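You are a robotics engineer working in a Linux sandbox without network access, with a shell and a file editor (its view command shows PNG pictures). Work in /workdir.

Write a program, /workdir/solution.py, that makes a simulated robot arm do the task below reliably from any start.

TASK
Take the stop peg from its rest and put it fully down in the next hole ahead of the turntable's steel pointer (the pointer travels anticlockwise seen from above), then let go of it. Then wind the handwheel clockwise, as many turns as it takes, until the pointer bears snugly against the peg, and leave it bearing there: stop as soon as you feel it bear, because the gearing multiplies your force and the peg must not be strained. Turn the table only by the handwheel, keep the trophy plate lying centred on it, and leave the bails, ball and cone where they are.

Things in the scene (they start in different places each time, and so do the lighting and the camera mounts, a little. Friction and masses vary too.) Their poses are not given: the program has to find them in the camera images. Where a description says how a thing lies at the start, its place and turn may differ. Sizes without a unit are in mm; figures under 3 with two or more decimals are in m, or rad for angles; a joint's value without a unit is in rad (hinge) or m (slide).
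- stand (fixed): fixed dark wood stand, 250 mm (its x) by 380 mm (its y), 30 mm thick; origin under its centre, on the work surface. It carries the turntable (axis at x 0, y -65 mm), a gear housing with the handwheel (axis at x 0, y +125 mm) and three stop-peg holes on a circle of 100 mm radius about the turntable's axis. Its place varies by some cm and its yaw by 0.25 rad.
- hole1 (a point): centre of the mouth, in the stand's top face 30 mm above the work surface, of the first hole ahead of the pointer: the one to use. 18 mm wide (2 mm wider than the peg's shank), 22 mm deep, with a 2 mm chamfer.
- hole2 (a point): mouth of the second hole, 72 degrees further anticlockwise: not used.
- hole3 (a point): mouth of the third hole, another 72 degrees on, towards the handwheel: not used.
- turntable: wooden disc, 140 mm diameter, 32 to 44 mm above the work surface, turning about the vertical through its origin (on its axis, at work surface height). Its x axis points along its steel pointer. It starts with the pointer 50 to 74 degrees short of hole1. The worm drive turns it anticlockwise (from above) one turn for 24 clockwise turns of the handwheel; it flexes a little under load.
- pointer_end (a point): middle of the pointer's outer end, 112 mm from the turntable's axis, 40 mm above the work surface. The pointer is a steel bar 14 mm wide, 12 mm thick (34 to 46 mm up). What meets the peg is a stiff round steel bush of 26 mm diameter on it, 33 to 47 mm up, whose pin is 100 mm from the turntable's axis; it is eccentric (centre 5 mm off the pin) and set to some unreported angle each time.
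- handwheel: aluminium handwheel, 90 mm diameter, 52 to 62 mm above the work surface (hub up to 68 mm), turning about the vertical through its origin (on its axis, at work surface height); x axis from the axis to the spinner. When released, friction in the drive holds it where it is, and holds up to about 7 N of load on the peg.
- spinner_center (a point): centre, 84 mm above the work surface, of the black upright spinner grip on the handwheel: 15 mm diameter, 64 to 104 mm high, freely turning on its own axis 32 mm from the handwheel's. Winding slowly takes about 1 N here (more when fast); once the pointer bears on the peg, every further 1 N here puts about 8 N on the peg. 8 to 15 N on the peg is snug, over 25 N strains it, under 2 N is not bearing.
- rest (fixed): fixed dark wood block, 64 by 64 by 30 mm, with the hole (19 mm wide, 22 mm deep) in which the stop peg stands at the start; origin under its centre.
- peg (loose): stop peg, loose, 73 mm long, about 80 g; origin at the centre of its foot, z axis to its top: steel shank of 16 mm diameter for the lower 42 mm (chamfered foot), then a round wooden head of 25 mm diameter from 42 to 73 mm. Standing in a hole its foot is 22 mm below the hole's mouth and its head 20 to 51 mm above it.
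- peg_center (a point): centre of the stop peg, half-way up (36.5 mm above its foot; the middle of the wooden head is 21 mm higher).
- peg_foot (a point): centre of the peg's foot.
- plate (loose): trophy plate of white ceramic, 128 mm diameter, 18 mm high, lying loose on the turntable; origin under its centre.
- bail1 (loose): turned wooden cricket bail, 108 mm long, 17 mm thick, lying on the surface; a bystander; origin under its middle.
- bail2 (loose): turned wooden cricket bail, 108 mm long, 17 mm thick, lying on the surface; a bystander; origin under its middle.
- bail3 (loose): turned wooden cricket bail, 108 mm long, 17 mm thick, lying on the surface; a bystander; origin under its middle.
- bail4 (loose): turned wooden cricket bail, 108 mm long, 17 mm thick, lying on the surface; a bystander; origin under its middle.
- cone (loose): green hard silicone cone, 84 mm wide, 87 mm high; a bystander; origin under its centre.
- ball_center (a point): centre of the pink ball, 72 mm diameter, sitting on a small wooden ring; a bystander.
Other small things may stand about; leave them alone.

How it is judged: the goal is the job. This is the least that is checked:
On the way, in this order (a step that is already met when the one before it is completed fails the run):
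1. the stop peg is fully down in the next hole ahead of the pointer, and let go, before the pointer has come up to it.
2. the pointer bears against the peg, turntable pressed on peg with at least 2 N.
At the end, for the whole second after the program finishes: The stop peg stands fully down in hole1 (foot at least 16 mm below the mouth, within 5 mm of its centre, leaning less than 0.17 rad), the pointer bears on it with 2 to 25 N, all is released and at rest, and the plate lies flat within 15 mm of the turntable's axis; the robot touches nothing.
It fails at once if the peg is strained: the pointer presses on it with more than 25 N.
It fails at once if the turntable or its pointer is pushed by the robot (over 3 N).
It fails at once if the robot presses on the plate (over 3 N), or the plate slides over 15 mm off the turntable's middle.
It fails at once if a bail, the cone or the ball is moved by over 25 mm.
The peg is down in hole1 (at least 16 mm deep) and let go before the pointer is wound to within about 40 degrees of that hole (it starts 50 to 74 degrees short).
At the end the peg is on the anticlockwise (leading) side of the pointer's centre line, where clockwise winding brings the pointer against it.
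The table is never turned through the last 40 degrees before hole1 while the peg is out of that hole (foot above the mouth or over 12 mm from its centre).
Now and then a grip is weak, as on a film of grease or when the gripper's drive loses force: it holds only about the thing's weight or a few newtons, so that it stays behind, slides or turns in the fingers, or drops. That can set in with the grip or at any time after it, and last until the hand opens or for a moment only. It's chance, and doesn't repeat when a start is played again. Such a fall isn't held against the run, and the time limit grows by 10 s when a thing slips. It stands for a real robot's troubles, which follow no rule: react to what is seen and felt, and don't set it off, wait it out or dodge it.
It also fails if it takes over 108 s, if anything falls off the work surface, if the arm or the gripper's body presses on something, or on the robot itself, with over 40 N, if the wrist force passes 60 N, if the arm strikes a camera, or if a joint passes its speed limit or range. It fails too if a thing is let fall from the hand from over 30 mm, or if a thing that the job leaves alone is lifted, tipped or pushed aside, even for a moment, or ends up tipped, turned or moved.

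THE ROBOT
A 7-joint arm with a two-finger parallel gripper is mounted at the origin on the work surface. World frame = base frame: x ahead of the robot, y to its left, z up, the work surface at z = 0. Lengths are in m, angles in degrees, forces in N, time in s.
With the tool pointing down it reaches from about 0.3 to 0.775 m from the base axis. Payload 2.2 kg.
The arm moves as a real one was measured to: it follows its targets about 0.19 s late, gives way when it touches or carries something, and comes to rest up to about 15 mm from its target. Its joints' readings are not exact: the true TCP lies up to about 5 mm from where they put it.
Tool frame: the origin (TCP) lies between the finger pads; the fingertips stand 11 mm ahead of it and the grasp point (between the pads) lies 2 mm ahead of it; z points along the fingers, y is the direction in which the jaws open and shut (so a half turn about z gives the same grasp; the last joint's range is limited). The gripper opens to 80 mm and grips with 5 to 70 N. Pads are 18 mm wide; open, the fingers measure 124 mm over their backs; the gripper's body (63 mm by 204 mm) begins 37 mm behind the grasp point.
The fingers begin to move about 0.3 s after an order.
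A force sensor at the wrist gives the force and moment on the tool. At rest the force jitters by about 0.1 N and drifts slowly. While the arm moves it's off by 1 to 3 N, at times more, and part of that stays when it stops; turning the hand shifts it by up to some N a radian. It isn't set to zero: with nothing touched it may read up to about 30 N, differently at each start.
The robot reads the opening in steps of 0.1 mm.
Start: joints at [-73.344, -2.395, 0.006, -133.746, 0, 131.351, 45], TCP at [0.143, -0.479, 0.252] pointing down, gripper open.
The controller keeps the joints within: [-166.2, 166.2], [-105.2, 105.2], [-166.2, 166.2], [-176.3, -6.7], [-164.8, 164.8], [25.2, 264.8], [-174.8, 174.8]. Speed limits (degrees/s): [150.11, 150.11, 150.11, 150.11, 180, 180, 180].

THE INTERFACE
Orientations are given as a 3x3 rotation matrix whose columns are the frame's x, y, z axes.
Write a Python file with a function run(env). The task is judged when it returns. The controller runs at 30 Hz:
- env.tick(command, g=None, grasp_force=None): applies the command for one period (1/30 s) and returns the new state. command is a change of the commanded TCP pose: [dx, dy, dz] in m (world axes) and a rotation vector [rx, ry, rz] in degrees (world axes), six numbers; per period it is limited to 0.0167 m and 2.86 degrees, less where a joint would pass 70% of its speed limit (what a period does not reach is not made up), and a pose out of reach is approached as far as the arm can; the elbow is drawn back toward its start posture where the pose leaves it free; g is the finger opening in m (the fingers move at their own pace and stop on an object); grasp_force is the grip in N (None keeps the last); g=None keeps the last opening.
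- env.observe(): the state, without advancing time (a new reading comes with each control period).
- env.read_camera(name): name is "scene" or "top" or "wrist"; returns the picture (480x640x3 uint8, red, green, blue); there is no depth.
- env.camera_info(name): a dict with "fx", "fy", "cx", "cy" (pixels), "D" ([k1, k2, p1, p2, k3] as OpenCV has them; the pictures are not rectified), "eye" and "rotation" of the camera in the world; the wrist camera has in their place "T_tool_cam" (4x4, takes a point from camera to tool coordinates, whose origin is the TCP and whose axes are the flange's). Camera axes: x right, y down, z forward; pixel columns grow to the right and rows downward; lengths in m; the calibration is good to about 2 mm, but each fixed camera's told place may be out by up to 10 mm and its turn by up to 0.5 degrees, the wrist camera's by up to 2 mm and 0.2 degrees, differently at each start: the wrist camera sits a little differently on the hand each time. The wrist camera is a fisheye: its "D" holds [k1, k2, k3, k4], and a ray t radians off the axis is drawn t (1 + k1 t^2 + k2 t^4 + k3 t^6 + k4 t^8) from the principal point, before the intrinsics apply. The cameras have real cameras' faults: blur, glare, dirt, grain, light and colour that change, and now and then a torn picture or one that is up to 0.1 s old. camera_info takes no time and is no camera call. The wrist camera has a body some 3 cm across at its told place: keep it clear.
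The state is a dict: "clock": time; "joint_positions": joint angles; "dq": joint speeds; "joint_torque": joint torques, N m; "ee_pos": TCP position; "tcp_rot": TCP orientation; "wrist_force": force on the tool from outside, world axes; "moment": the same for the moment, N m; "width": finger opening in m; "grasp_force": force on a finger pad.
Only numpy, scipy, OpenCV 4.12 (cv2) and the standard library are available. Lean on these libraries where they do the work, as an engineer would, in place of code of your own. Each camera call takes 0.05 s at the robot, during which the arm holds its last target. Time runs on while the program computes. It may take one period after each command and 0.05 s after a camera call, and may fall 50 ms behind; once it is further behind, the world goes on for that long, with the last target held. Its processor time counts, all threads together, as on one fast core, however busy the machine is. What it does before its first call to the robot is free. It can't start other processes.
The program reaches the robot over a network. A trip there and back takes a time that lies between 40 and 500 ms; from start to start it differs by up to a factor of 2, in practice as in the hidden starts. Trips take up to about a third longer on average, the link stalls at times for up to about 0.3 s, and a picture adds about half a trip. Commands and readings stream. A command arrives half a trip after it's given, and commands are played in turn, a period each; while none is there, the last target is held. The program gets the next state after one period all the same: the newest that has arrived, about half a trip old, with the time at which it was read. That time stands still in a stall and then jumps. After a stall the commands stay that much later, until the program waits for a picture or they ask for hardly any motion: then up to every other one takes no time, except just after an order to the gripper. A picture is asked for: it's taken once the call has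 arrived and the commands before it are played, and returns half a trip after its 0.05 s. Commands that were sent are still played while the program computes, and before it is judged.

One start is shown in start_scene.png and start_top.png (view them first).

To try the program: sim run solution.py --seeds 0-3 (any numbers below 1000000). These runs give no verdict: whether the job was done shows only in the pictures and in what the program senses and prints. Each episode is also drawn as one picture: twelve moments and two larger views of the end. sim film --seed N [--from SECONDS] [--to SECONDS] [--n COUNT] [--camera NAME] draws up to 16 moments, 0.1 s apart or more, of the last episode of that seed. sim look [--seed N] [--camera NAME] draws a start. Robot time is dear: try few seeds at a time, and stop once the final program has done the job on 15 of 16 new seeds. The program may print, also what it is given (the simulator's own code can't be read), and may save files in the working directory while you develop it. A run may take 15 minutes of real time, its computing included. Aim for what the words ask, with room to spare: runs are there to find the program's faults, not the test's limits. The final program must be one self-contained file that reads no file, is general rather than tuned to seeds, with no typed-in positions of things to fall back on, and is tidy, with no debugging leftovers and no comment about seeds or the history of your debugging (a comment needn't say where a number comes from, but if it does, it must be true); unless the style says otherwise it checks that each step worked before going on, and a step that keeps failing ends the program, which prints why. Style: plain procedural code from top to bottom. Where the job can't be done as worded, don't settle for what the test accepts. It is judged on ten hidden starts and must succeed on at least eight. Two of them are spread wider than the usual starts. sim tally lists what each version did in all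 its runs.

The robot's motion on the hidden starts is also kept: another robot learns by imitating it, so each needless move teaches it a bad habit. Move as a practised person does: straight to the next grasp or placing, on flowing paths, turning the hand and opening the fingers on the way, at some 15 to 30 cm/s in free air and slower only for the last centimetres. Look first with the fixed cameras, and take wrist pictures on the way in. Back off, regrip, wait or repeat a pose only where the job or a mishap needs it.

View /workdir/start_scene.png

View /workdir/start_top.png

```bash
cd /workdir; ls -la; sim --help; sim run --help; sim look --help; sim film --help; nproc; python3 -V
```

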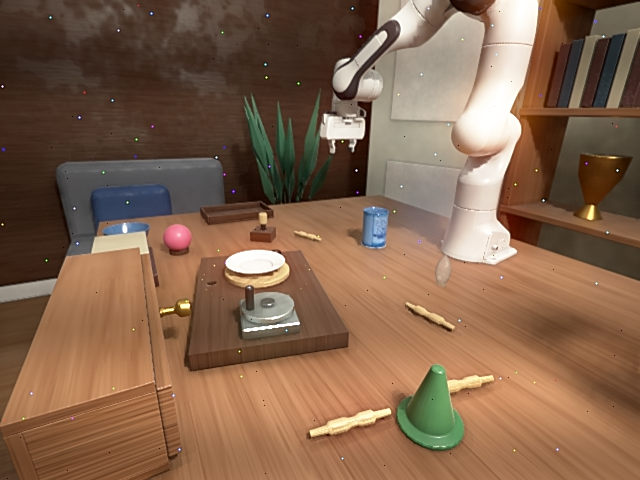

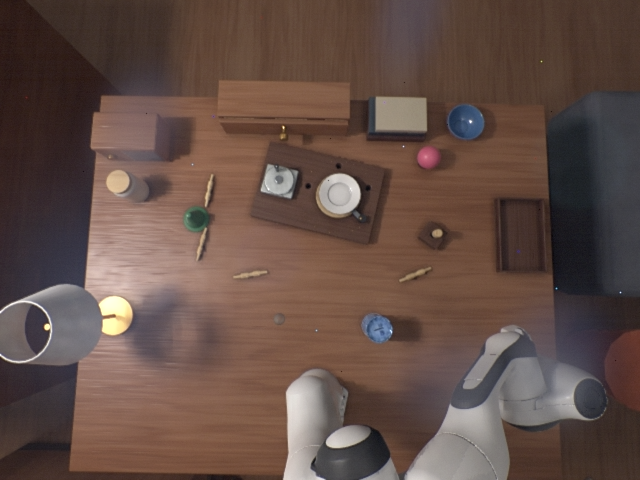

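```text
total 780
drwxr-xr-x  3 agent agent   4096 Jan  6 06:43 .
drwxr-xr-x 23 root  root    4096 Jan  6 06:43 ..
drwxr-xr-x  2 agent agent   4096 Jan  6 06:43 pics
-rw-r--r--  1 agent agent 405776 Jan  1  1970 start_scene.png
-rw-r--r--  1 agent agent 376051 Jan  1  1970 start_top.png
usage: sim [-h] {run,look,film,tally} ...

positional arguments:
  {run,look,film,tally}

options:
  -h, --help            show this help message and exit
usage: sim run [-h] [--seeds SEEDS] [--film] program

positional arguments:
  program

options:
  -h, --help     show this help message and exit
  --seeds SEEDS
  --film
usage: sim look [-h] [--seed SEED] [--camera CAMERA]

options:
  -h, --help       show this help message and exit
  --seed SEED
  --camera CAMERA
usage: sim film [-h] [--seed SEED] [--from START] [--to STOP] [--n N]
                [--camera CAMERA]

options:
  -h, --help       show this help message and exit
  --seed SEED
  --from START
  --to STOP
  --n N
  --camera CAMERA
4
Python 3.13.15
```

```bash
cd /workdir; mkdir -p data; cat > cap.py <<'E'
import numpy as np, cv2, pickle, time, os
def run(env):
    d={}
    s=env.observe()
    for n in ("top","scene","wrist"):
        d[n]=env.read_camera(n); d[n+"_info"]=env.camera_info(n); print(n,d[n+"_info"], env.observe()["clock"])
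    d["s"]=s; print(s)
    k=len(os.listdir("/workdir/data"))
    pickle.dump(d,open(f"/workdir/data/c{k}.pkl","wb"))
E
time sim run cap.py --seeds 0-0; ls data pics; sim look --seed 1 --camera top; sim tally
```

```text
seed 0: ran (2.02 s)
  peaks (forces smoothed over 0.04 s; joint_speed as a share of its limit): {'wrist_N': 0.07, 'joint_speed': 0.0}
  printed:
    top {'fx': 391.31, 'fy': 390.74, 'cx': 316.67, 'cy': 237.13, 'D': array([-0.05383,  0.0624 ,  0.00013,  0.00065, -0.02057]), 'eye': array([ 0.350053  , -0.00902342,  1.21153742]), 'rotation': array([[-0.01017527, -0.99223233,  0.12398173],
           [-0.99994694,  0.00989741, -0.00285683],
           [ 0.00160754, -0.12400422, -0.99228039]])} 0.175
    scene {'fx': 348.24, 'fy': 348.24, 'cx': 324.18, 'cy': 243.70000000000002, 'D': array([0., 0., 0., 0., 0.]), 'eye': array([0.78539822, 0.61316388, 0.37089455]), 'rotation': array([[-0.89376803,  0.17129923, -0.41453021],
           [ 0.44838856,  0.36440116, -0.81618594],
           [ 0.01124327, -0.9153515 , -0.40249872]])} 0.4167
    wrist {'fx': 247.69600000000003, 'fy': 247.84000000000003, 'cx': 322.44, 'cy': 260.308, 'D': array([-0.02382,  0.00268, -0.0012 , -0.0003 ]), 'T_tool_cam': array([[ 1.28143066e-04, -9.25705147e-01, -3.78245906e-01,
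             8.30459306e-02],
           [ 9.99999967e-01,  2.03680252e-04, -1.59697156e-04,
            -8.05564499e-03],
           [ 2.24873701e-04, -3.78245873e-01,  9.25705142e-01,
            -8.14515330e-02],
           [ 0.00000000e+00,  0.00000000e+00,  0.00000000e+00,
             1.00000000e+00]])} 0.6333
    {'clock': 0.0, 'joint_positions': array([-7.33453912e+01, -2.36718460e+00,  7.75322654e-03, -1.33802862e+02,
           -3.71395828e-06,  1.31339340e+02,  4.50021049e+01]), 'dq': array([-0.05943772, -0.01100079, -0.05815361,  0.05248357,  0.05238247,
            0.07625479, -0.00644693]), 'joint_torque': array([-5.28904901e-02, -2.69596324e+01, -1.68389997e-02,  2.10087549e+01,
            4.64475844e-01,  2.37420426e+00,  1.12499938e-01]), 'ee_pos': array([ 0.14322427, -0.47853505,  0.25151731]), 'tcp_rot': array([[ 2.86694471e-01, -9.58021943e-01, -4.87515747e-04],
           [-9.58020591e-01, -2.86694885e-01,  1.60919972e-03],
           [-1.68141691e-03,  5.70146271e-06, -9.99998586e-01]]), 'wrist_force': array([  5.02117465,   9.78530044, -16.39896411]), 'moment': array([ 0.32735775, -0.00586339,  0.09500128]), 'grasp_force': 0.0, 'width': 0.08046}
1 run
data:
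c0.pkl

pics:
picture: /workdir/pics/look_1.png
version 1, cap.py: 1 runs, on seeds 0; peak wrist force 0 N, highest fall 0 mm, largest shift of a thing to be left alone 0 mm
The program as it stands hasn't run.

real	0m13.733s
user	0m0.077s
sys	0m0.017s
```

```bash
cd /workdir; cat > cap.py <<'E'
import numpy as np, cv2, pickle, time, os
def run(env):
    d={}
    s=env.observe()
    for n in ("top","scene","wrist"):
        d[n]=env.read_camera(n); d[n+"_info"]=env.camera_info(n)
    d["top2"]=env.read_camera("top")
    d["s"]=s; print(d["top_info"]["eye"],d["scene_info"]["eye"],env.observe()["clock"])
    k=len(os.listdir("/workdir/data"))
    pickle.dump(d,open(f"/workdir/data/c{k}.pkl","wb"))
E
time sim run cap.py --seeds 1-11; ls data pics
cat > m.py <<'E'
import pickle,cv2,numpy as np
D=[pickle.load(open(f"data/c{k}.pkl","rb")) for k in range(12)]
for n in ("top","scene"):
  for j in range(2):
    ims=[d[n][:,:,::-1] for d in D[j*6:j*6+6]]
    cv2.imwrite(f"pics/m_{n}{j}.png",np.vstack([np.hstack(ims[:3]),np.hstack(ims[3:])]))
cv2.imwrite("pics/w0.png",D[0]["wrist"][:,:,::-1])
E
python3 m.py
```

```text
seed 1: ran (2.46 s)
  peaks (forces smoothed over 0.04 s; joint_speed as a share of its limit): {'wrist_N': 0.07, 'joint_speed': 0.0}
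  printed:
    [0.32759987 0.00305907 1.22942084] [0.7899221  0.59291851 0.32868914] 1.05
seed 2: ran (2.26 s)
  peaks (forces smoothed over 0.04 s; joint_speed as a share of its limit): {'wrist_N': 0.07, 'joint_speed': 0.0}
  printed:
    [0.34253584 0.01810145 1.23919924] [0.80342475 0.62254372 0.35269793] 0.8833
seed 3: ran (2.18 s)
  peaks (forces smoothed over 0.04 s; joint_speed as a share of its limit): {'wrist_N': 0.07, 'joint_speed': 0.0}
  printed:
    [0.35510012 0.00155222 1.23926574] [0.80395012 0.60800636 0.35426239] 0.825
seed 4: ran (2.21 s)
  peaks (forces smoothed over 0.04 s; joint_speed as a share of its limit): {'wrist_N': 0.07, 'joint_speed': 0.0}
  printed:
    [ 0.32947623 -0.01062458  1.23106144] [0.80109404 0.63187683 0.35732715] 0.8333
seed 5: ran (2.4 s)
  peaks (forces smoothed over 0.04 s; joint_speed as a share of its limit): {'wrist_N': 0.07, 'joint_speed': 0.0}
  printed:
    [0.3396301  0.01359668 1.21990956] [0.79363867 0.60348756 0.35510408] 1.025
seed 6: ran (2.36 s)
  peaks (forces smoothed over 0.04 s; joint_speed as a share of its limit): {'wrist_N': 0.07, 'joint_speed': 0.0}
  printed:
    [ 0.36502797 -0.01140263  1.22517971] [0.7880022  0.61073403 0.3628672 ] 0.95
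seed 7: ran (2.4 s)
  peaks (forces smoothed over 0.04 s; joint_speed as a share of its limit): {'wrist_N': 0.07, 'joint_speed': 0.0}
  printed:
    [ 0.32339053 -0.008482    1.21447275] [0.77857678 0.59928524 0.32934264] 0.9917
seed 8: ran (2.5 s)
  peaks (forces smoothed over 0.04 s; joint_speed as a share of its limit): {'wrist_N': 0.07, 'joint_speed': 0.0}
  printed:
    [0.36154129 0.00830903 1.22864976] [0.82100626 0.61477397 0.32885743] 1.1333
seed 9: ran (2.62 s)
  peaks (forces smoothed over 0.04 s; joint_speed as a share of its limit): {'wrist_N': 0.07, 'joint_speed': 0.0}
  printed:
    [0.3425751  0.00329047 1.23608458] [0.79049631 0.62236429 0.34171461] 1.225
seed 10: ran (2.22 s)
  peaks (forces smoothed over 0.04 s; joint_speed as a share of its limit): {'wrist_N': 0.07, 'joint_speed': 0.0}
  printed:
    [ 0.36678679 -0.01034972  1.24051979] [0.78850177 0.62169699 0.35394157] 0.85
seed 11: ran (2.48 s)
  peaks (forces smoothed over 0.04 s; joint_speed as a share of its limit): {'wrist_N': 0.07, 'joint_speed': 0.0}
  printed:
    [ 0.33445706 -0.00647016  1.24161318] [0.77940561 0.63065385 0.35287941] 1.0833
11 run
data:
c0.pkl
c1.pkl
c10.pkl
c11.pkl
c2.pkl
c3.pkl
c4.pkl
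c5.pkl
c6.pkl
c7.pkl
c8.pkl
c9.pkl

pics:
look_1.png

real	0m35.677s
user	0m0.036s
sys	0m0.004s
```

View /workdir/pics/m_top0.png

View /workdir/pics/m_top1.png

View /workdir/pics/m_scene0.png

View /workdir/pics/w0.png

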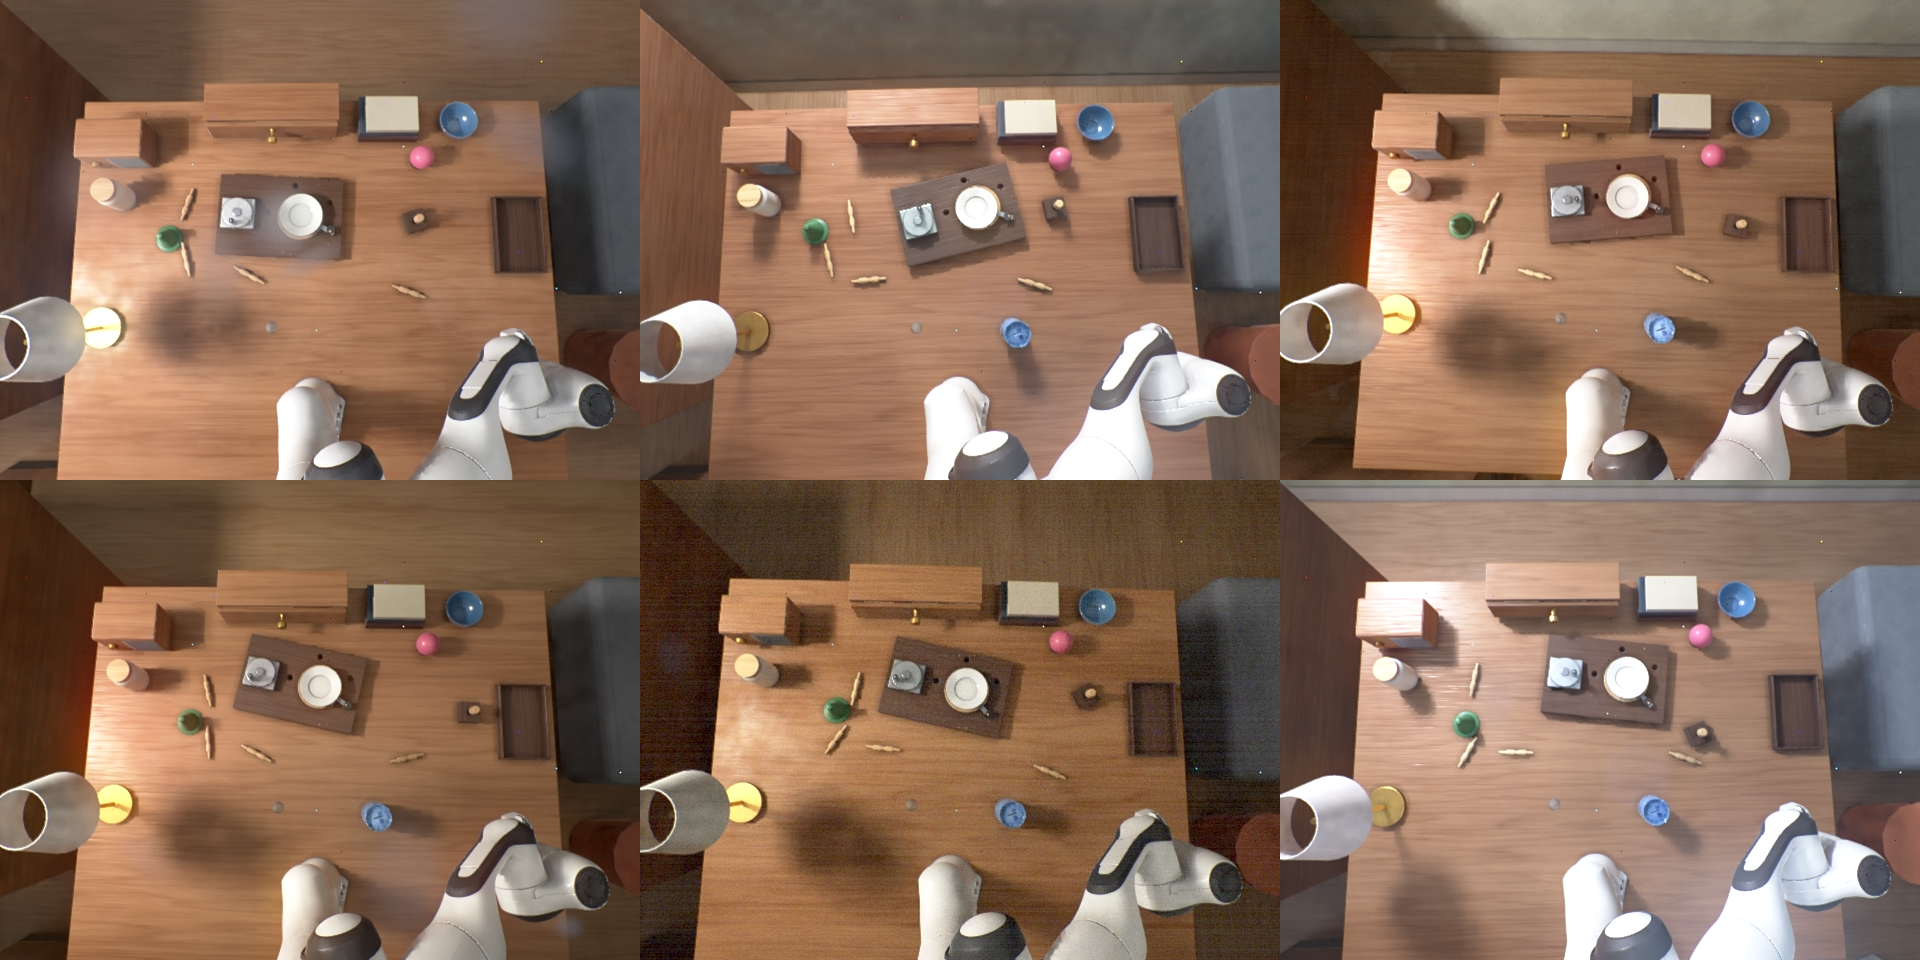

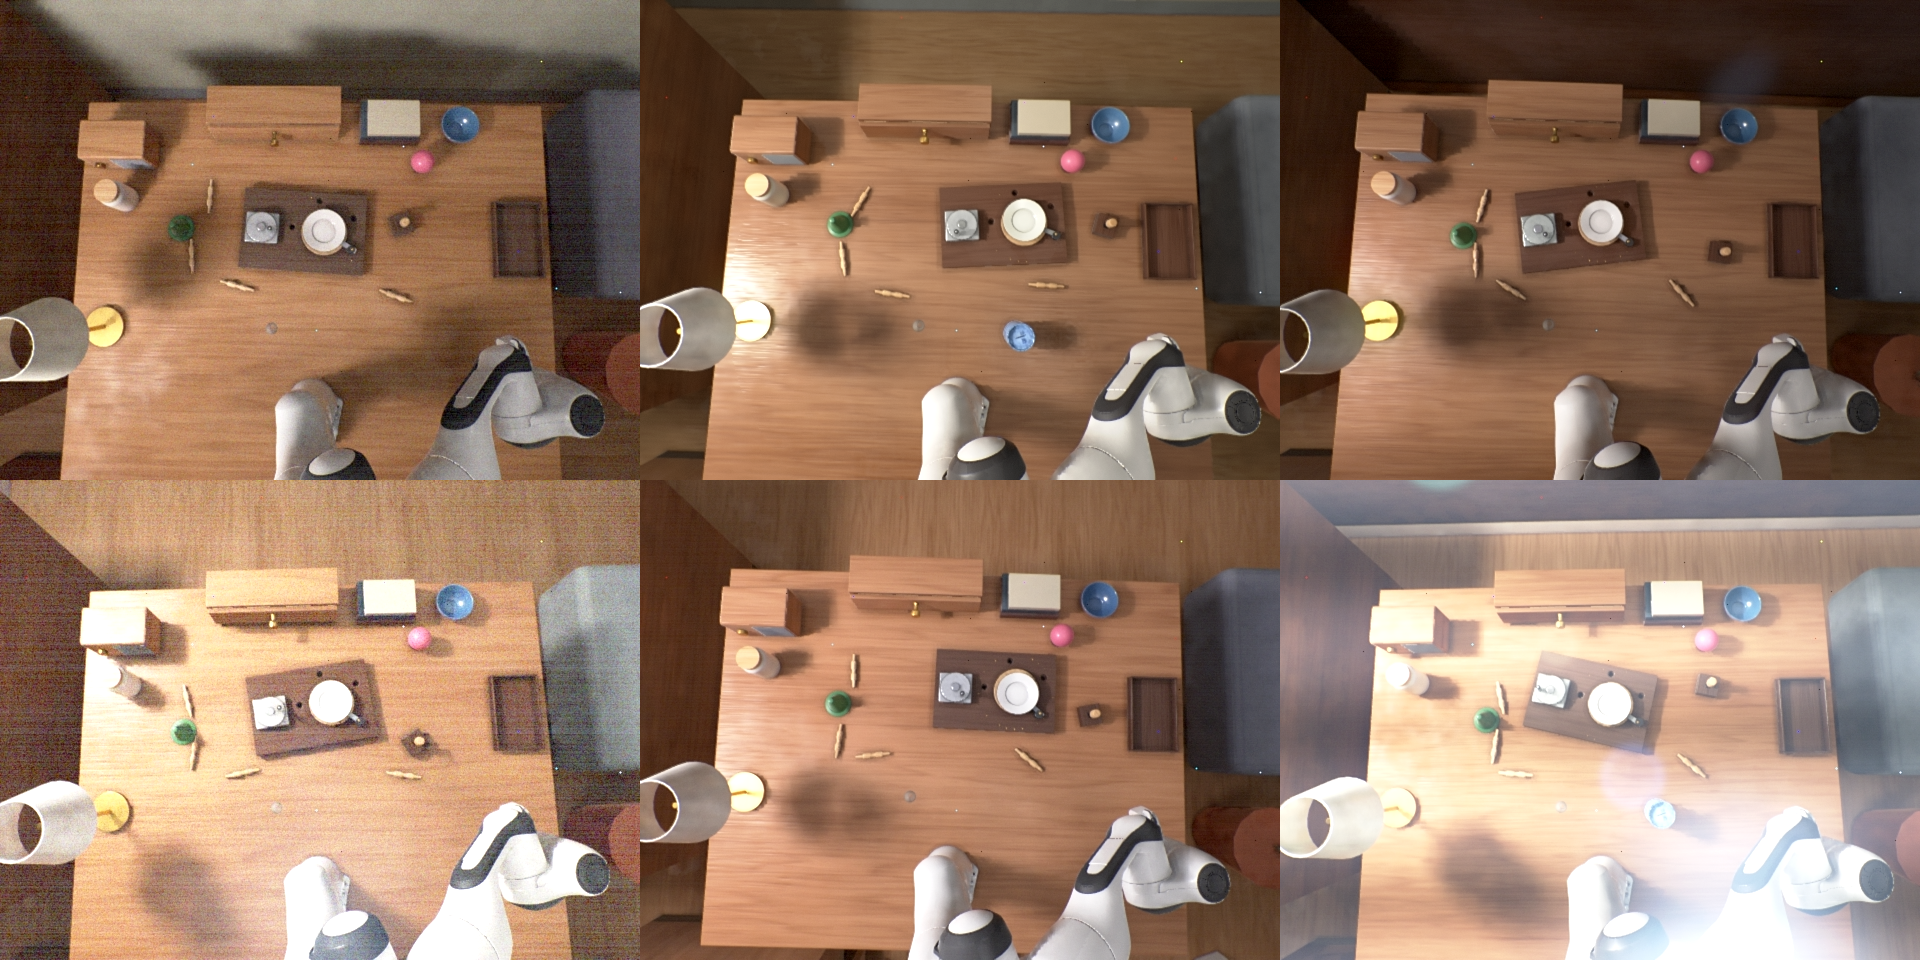

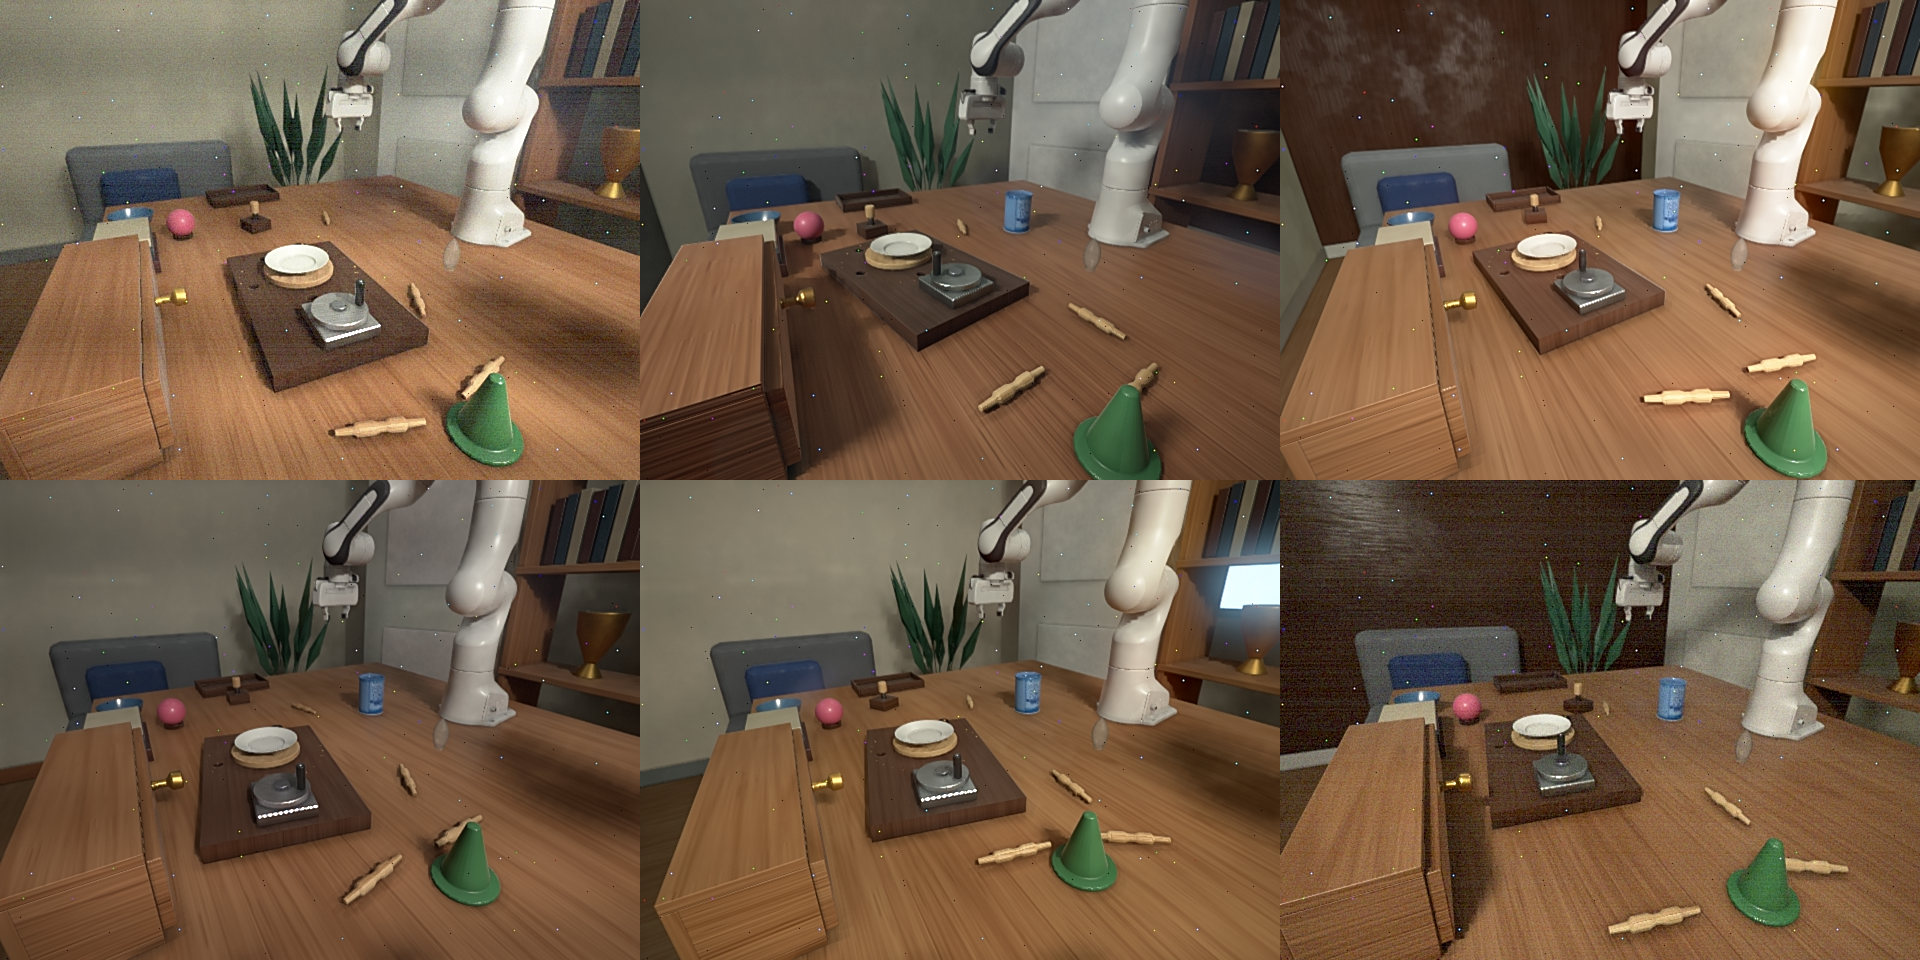

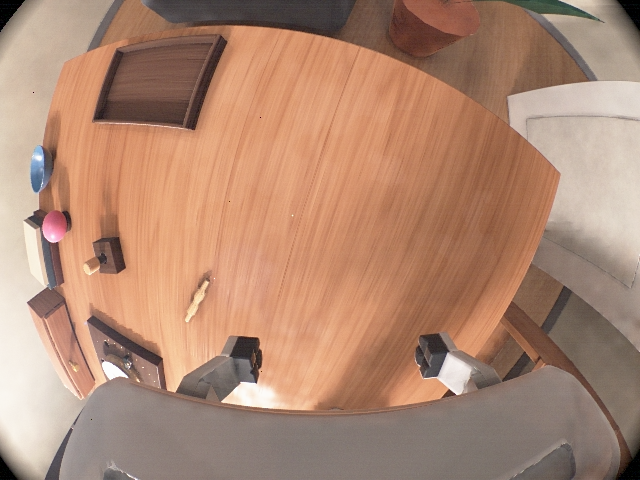

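```bash
cd /workdir; cat > m.py <<'E'
import pickle,cv2,numpy as np
D=[pickle.load(open(f"data/c{k}.pkl","rb")) for k in range(12)]
def proj(i,P):
    pc=(P.reshape(-1,3)-i["eye"])@i["rotation"]
    K=np.array([[i["fx"],0,i["cx"]],[0,i["fy"],i["cy"]],[0,0,1]])
    return cv2.projectPoints(pc,np.zeros(3),np.zeros(3),K,i["D"])[0].reshape(P.shape[:-1]+(2,)).astype(np.float32)
x,y=np.meshgrid(np.arange(.8,.35,-.001),np.arange(.33,-.55,-.001),indexing="ij")
P=np.dstack([x,y,x*0+.03])
ims=[cv2.remap(d["top"][:,:,::-1].copy(),proj(d["top_info"],P),None,cv2.INTER_CUBIC) for d in D]
for j in range(2):
  cv2.imwrite(f"pics/o{j}.png",np.vstack([np.hstack(ims[j*6+k*2:j*6+k*2+2]) for k in range(3)]))
E
python3 m.py
```

View /workdir/pics/o0.png

View /workdir/pics/o1.png

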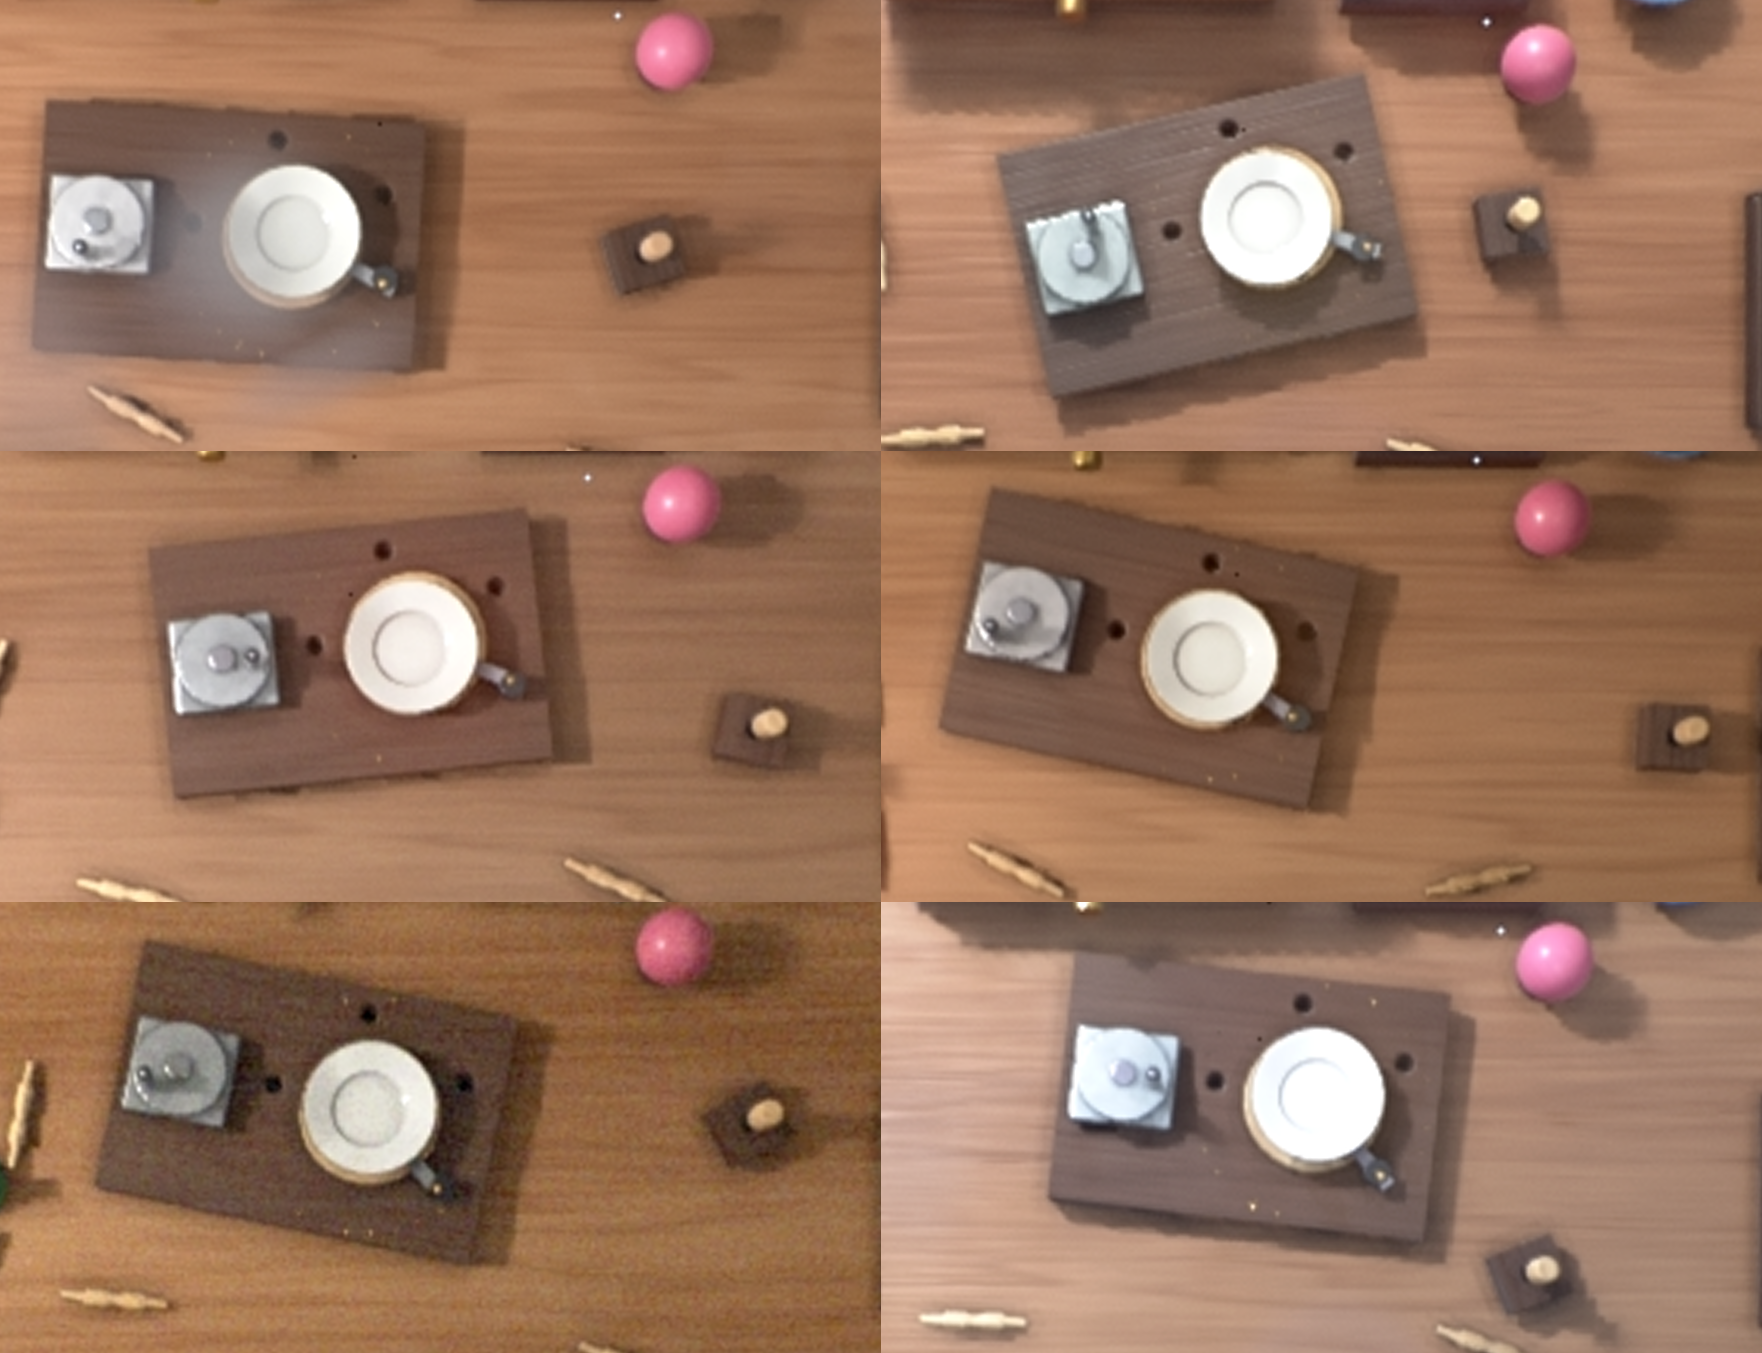

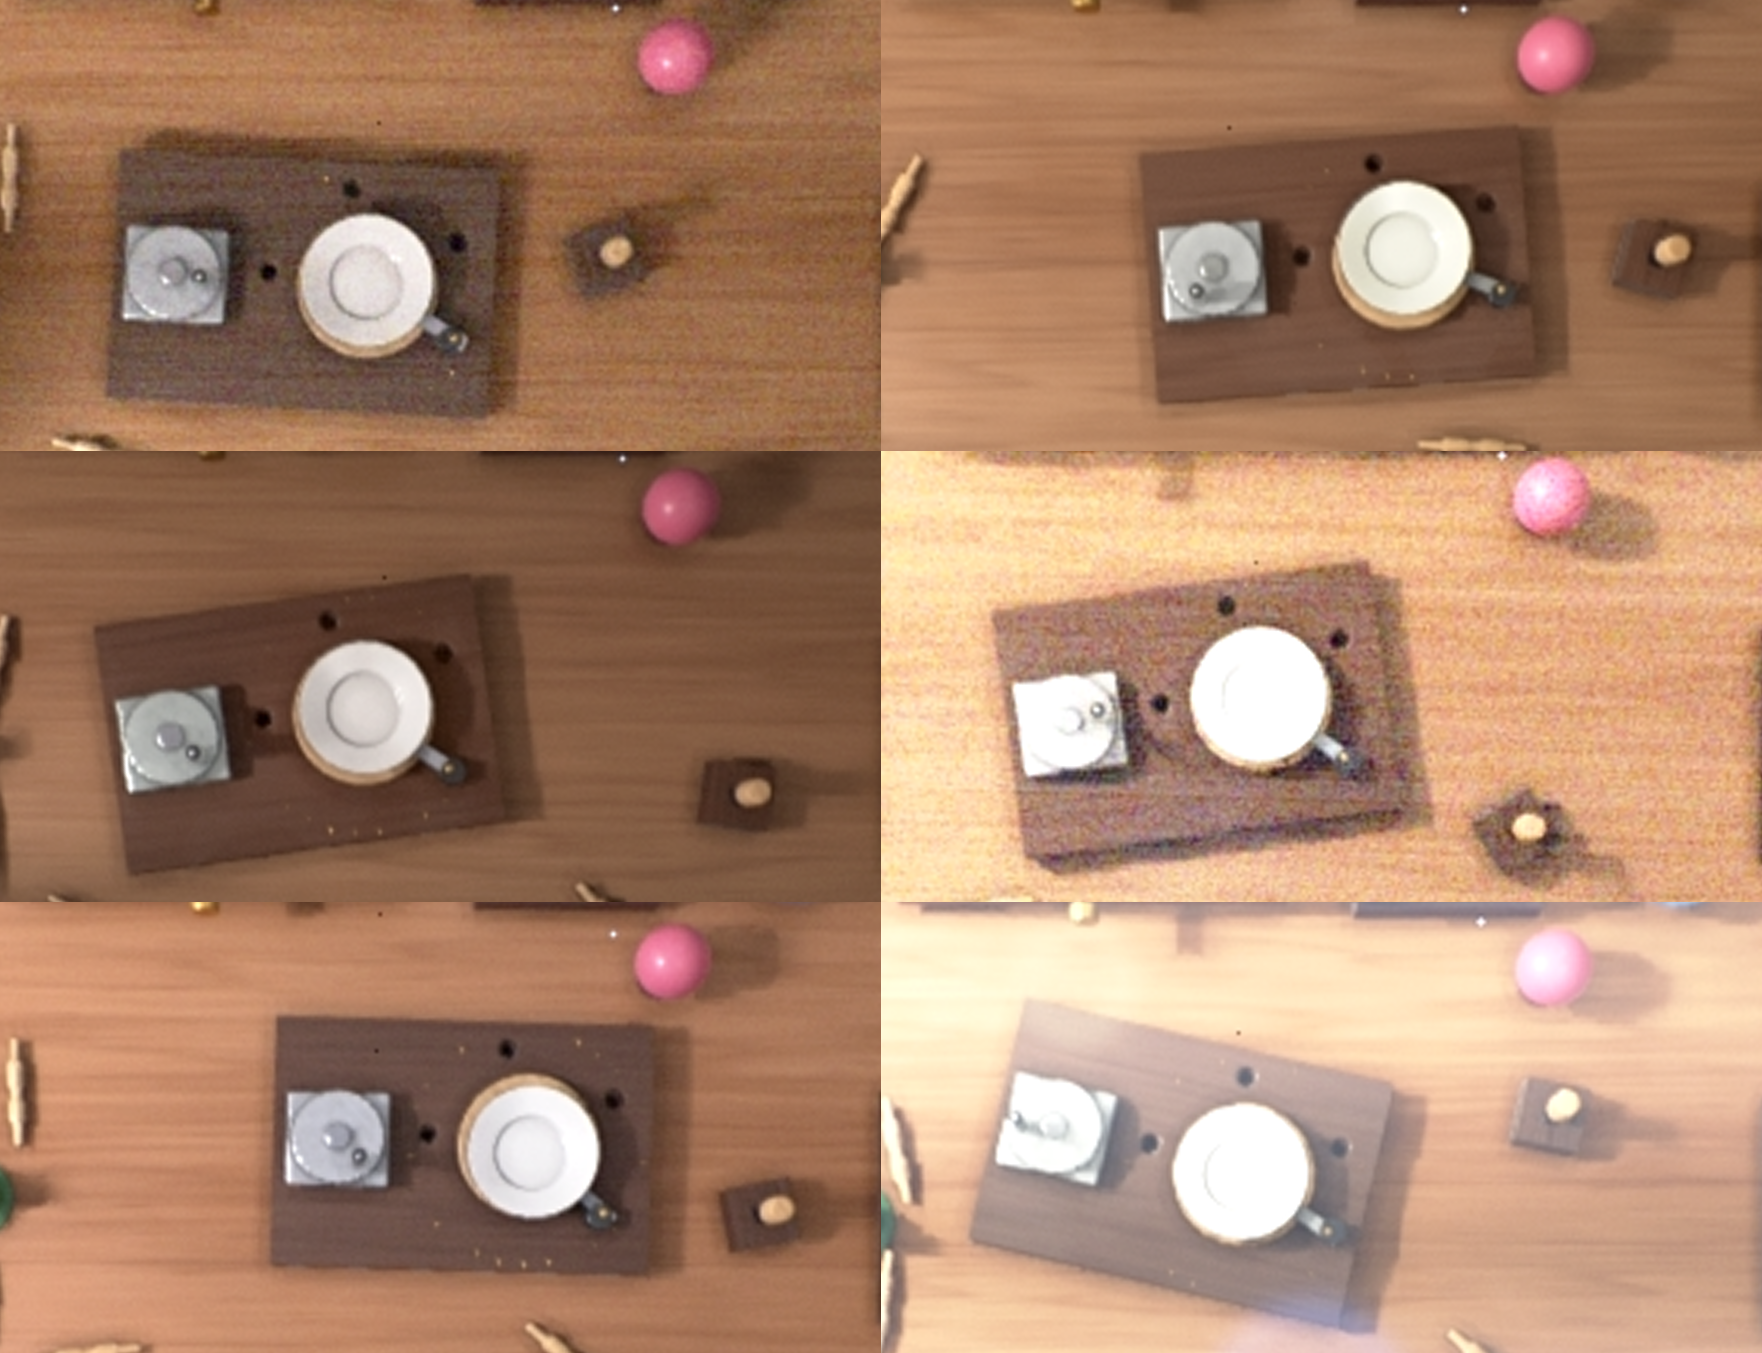

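```bash
cd /workdir; cat > lib.py <<'E'
import numpy as np, cv2
from scipy.spatial.transform import Rotation
from scipy.optimize import least_squares
from scipy.ndimage import map_coordinates
def unit(a): return np.stack([np.cos(a),np.sin(a)],-1)
def rot2(a): return np.array([[np.cos(a),-np.sin(a)],[np.sin(a),np.cos(a)]])
def at(xy,z):
    xy=np.asarray(xy); return np.concatenate([xy,np.broadcast_to(z,xy.shape[:-1])[...,None]],-1)
def view(img,info,state=None):
    v=dict(info); v["rgb"]=cv2.medianBlur(img,3) if False else img
    v["fisheye"]="T_tool_cam" in info
    if v["fisheye"]:
        T=info["T_tool_cam"]; v["eye"]=state["ee_pos"]+state["tcp_rot"]@T[:3,3]; v["rotation"]=state["tcp_rot"]@T[:3,:3]
    v["K"]=np.array([[v["fx"],0,v["cx"]],[0,v["fy"],v["cy"]],[0,0,1.]])
    return v
def project(v,P):
    p=(P-v["eye"])@v["rotation"]; x,y,z=p[...,0],p[...,1],p[...,2]
    if v["fisheye"]:
        r=np.hypot(x,y)+1e-12; t=np.arctan2(r,z); s=t*np.polyval(np.r_[v["D"][::-1],1],t*t)/r; x,y=x*s,y*s
    else:
        k1,k2,p1,p2,k3=v["D"]; x,y=x/z,y/z; r=x*x+y*y; s=1+r*(k1+r*(k2+r*k3))
        x,y=x*s+2*p1*x*y+p2*(r+2*x*x),y*s+p1*(r+2*y*y)+2*p2*x*y
    return np.stack([v["fx"]*x+v["cx"],v["fy"]*y+v["cy"]],-1)
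def grid(c,half,step):
    n=np.round(np.broadcast_to(half,2)/step).astype(int)
    return np.stack(np.meshgrid(c[0]+step*np.arange(-n[0],n[0]+1),c[1]+step*np.arange(-n[1],n[1]+1),indexing="ij"),-1)
def sample(v,P,img=None):
    return cv2.remap(v["rgb"] if img is None else img,project(v,P).astype(np.float32),None,cv2.INTER_LINEAR,borderMode=cv2.BORDER_REPLICATE)
def logim(v): return np.log(cv2.GaussianBlur(v["rgb"].astype(np.float32).mean(2),(0,0),0.7)+10)
def find_stand(v):
    L=logim(v); G=grid((.55,0),(.4,.6),.005); m=sample(v,at(G,.04),L)
    T=grid((0,0),(.17,.22),.005); best=(-1,)
    for yaw in np.arange(-.6,.61,.04):
        q=T@rot2(yaw); t=np.zeros(q.shape[:2],np.float32)
        t[(abs(q)<(.125,.19)).all(-1)]=-.6
        t[(abs(q-(0,.125))<(.046,.05)).all(-1)]=.3
        t[np.linalg.norm(q-(0,-.065),axis=-1)<.067]=.6
        r=cv2.matchTemplate(m,t,cv2.TM_CCOEFF_NORMED); i=np.unravel_index(r.argmax(),r.shape)
        if r[i]>best[0]: best=(r[i],G[i]-T[0,0],yaw)
    return best
def find_peg(v,stand,yaw):
    L=logim(v); G=grid((.55,0),(.33,.65),.004); m=sample(v,at(G,.03),L)
    h=sample(v,at(G,.072),L)
    T=np.linalg.norm(grid((0,0),.06,.004),axis=-1)
    f=lambda im,a,b: cv2.filter2D(im,-1,(((T>=a)&(T<b))/((T>=a)&(T<b)).sum()).astype(np.float32))
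    # sector-wise contrast
    A=np.arctan2(*grid((0,0),.06,.004).transpose(2,0,1)[::-1])
    head=f(h,0,.009); s=[]
    for k in range(8):
        sec=np.cos(A-k*np.pi/4)>np.cos(np.pi/8+.05)
        g=lambda a,b: cv2.filter2D(m,-1,((sec&(T>=a)&(T<b))/(sec&(T>=a)&(T<b)).sum()).astype(np.float32))
        blk=g(.02,.031); s.append(np.minimum(head-blk,g(.048,.06)-blk))
    s=np.sort(s,0)[:6].mean(0)
    s[(abs((G-stand)@rot2(yaw))<(.145,.21)).all(-1)]=-1
    i=np.unravel_index(s.argmax(),s.shape); b=s[i]
    s[np.linalg.norm(G-G[i],axis=-1)<.04]=-1
    return b,G[i],s.max(),G[np.unravel_index(s.argmax(),s.shape)]
E
cat > t.py <<'E'
from lib import *
import pickle,time
for k in range(12):
    d=pickle.load(open(f"data/c{k}.pkl","rb")); v=view(d["top"],d["top_info"]); t=time.process_time()
    s=find_stand(v); t1=time.process_time(); p=find_peg(v,s[1],s[2]); print(k,np.round(np.hstack(s),3),np.round(np.hstack(p),3),round(t1-t,2),round(time.process_time()-t1,2))
E
python3 t.py
```

```text
0 [ 0.735  0.57   0.105 -0.04 ] [ 0.284  0.554 -0.324  0.105  0.578 -0.6  ] 0.06 0.09
1 [0.623 0.565 0.005 0.2  ] [0.173 0.81  0.544 0.143 0.794 0.14 ] 0.05 0.09
2 [ 0.764  0.6   -0.015  0.08 ] [ 0.175  0.526 -0.44   0.154  0.614  0.54 ] 0.05 0.09
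3 [ 0.79   0.605  0.065 -0.24 ] [ 0.229  0.518 -0.476  0.133  0.61   0.54 ] 0.05 0.08
4 [ 0.807  0.605  0.025 -0.2  ] [ 0.251  0.586 -0.432  0.19   0.622  0.548] 0.05 0.09
5 [ 0.671  0.605 -0.035 -0.16 ] [ 0.322  0.43  -0.328  0.158  0.826  0.528] 0.05 0.09
6 [ 0.804  0.52   0.03  -0.04 ] [ 0.293  0.55  -0.284  0.196  0.674  0.552] 0.05 0.09
7 [ 0.817  0.54  -0.125  0.08 ] [ 0.263  0.546 -0.46   0.139  0.618  0.544] 0.05 0.09
8 [0.82 0.53 0.03 0.16] [ 0.324  0.458 -0.42   0.139  0.478  0.404] 0.05 0.09
9 [0.744 0.54  0.015 0.12 ] [ 0.374  0.422 -0.316  0.188  0.822  0.128] 0.05 0.09
10 [ 0.86   0.555 -0.135 -0.04 ] [ 0.261  0.494 -0.444  0.133  0.626  0.548] 0.05 0.09
11 [ 0.67   0.54   0.035 -0.24 ] [0.126 0.586 0.54  0.107 0.826 0.288] 0.05 0.09
```

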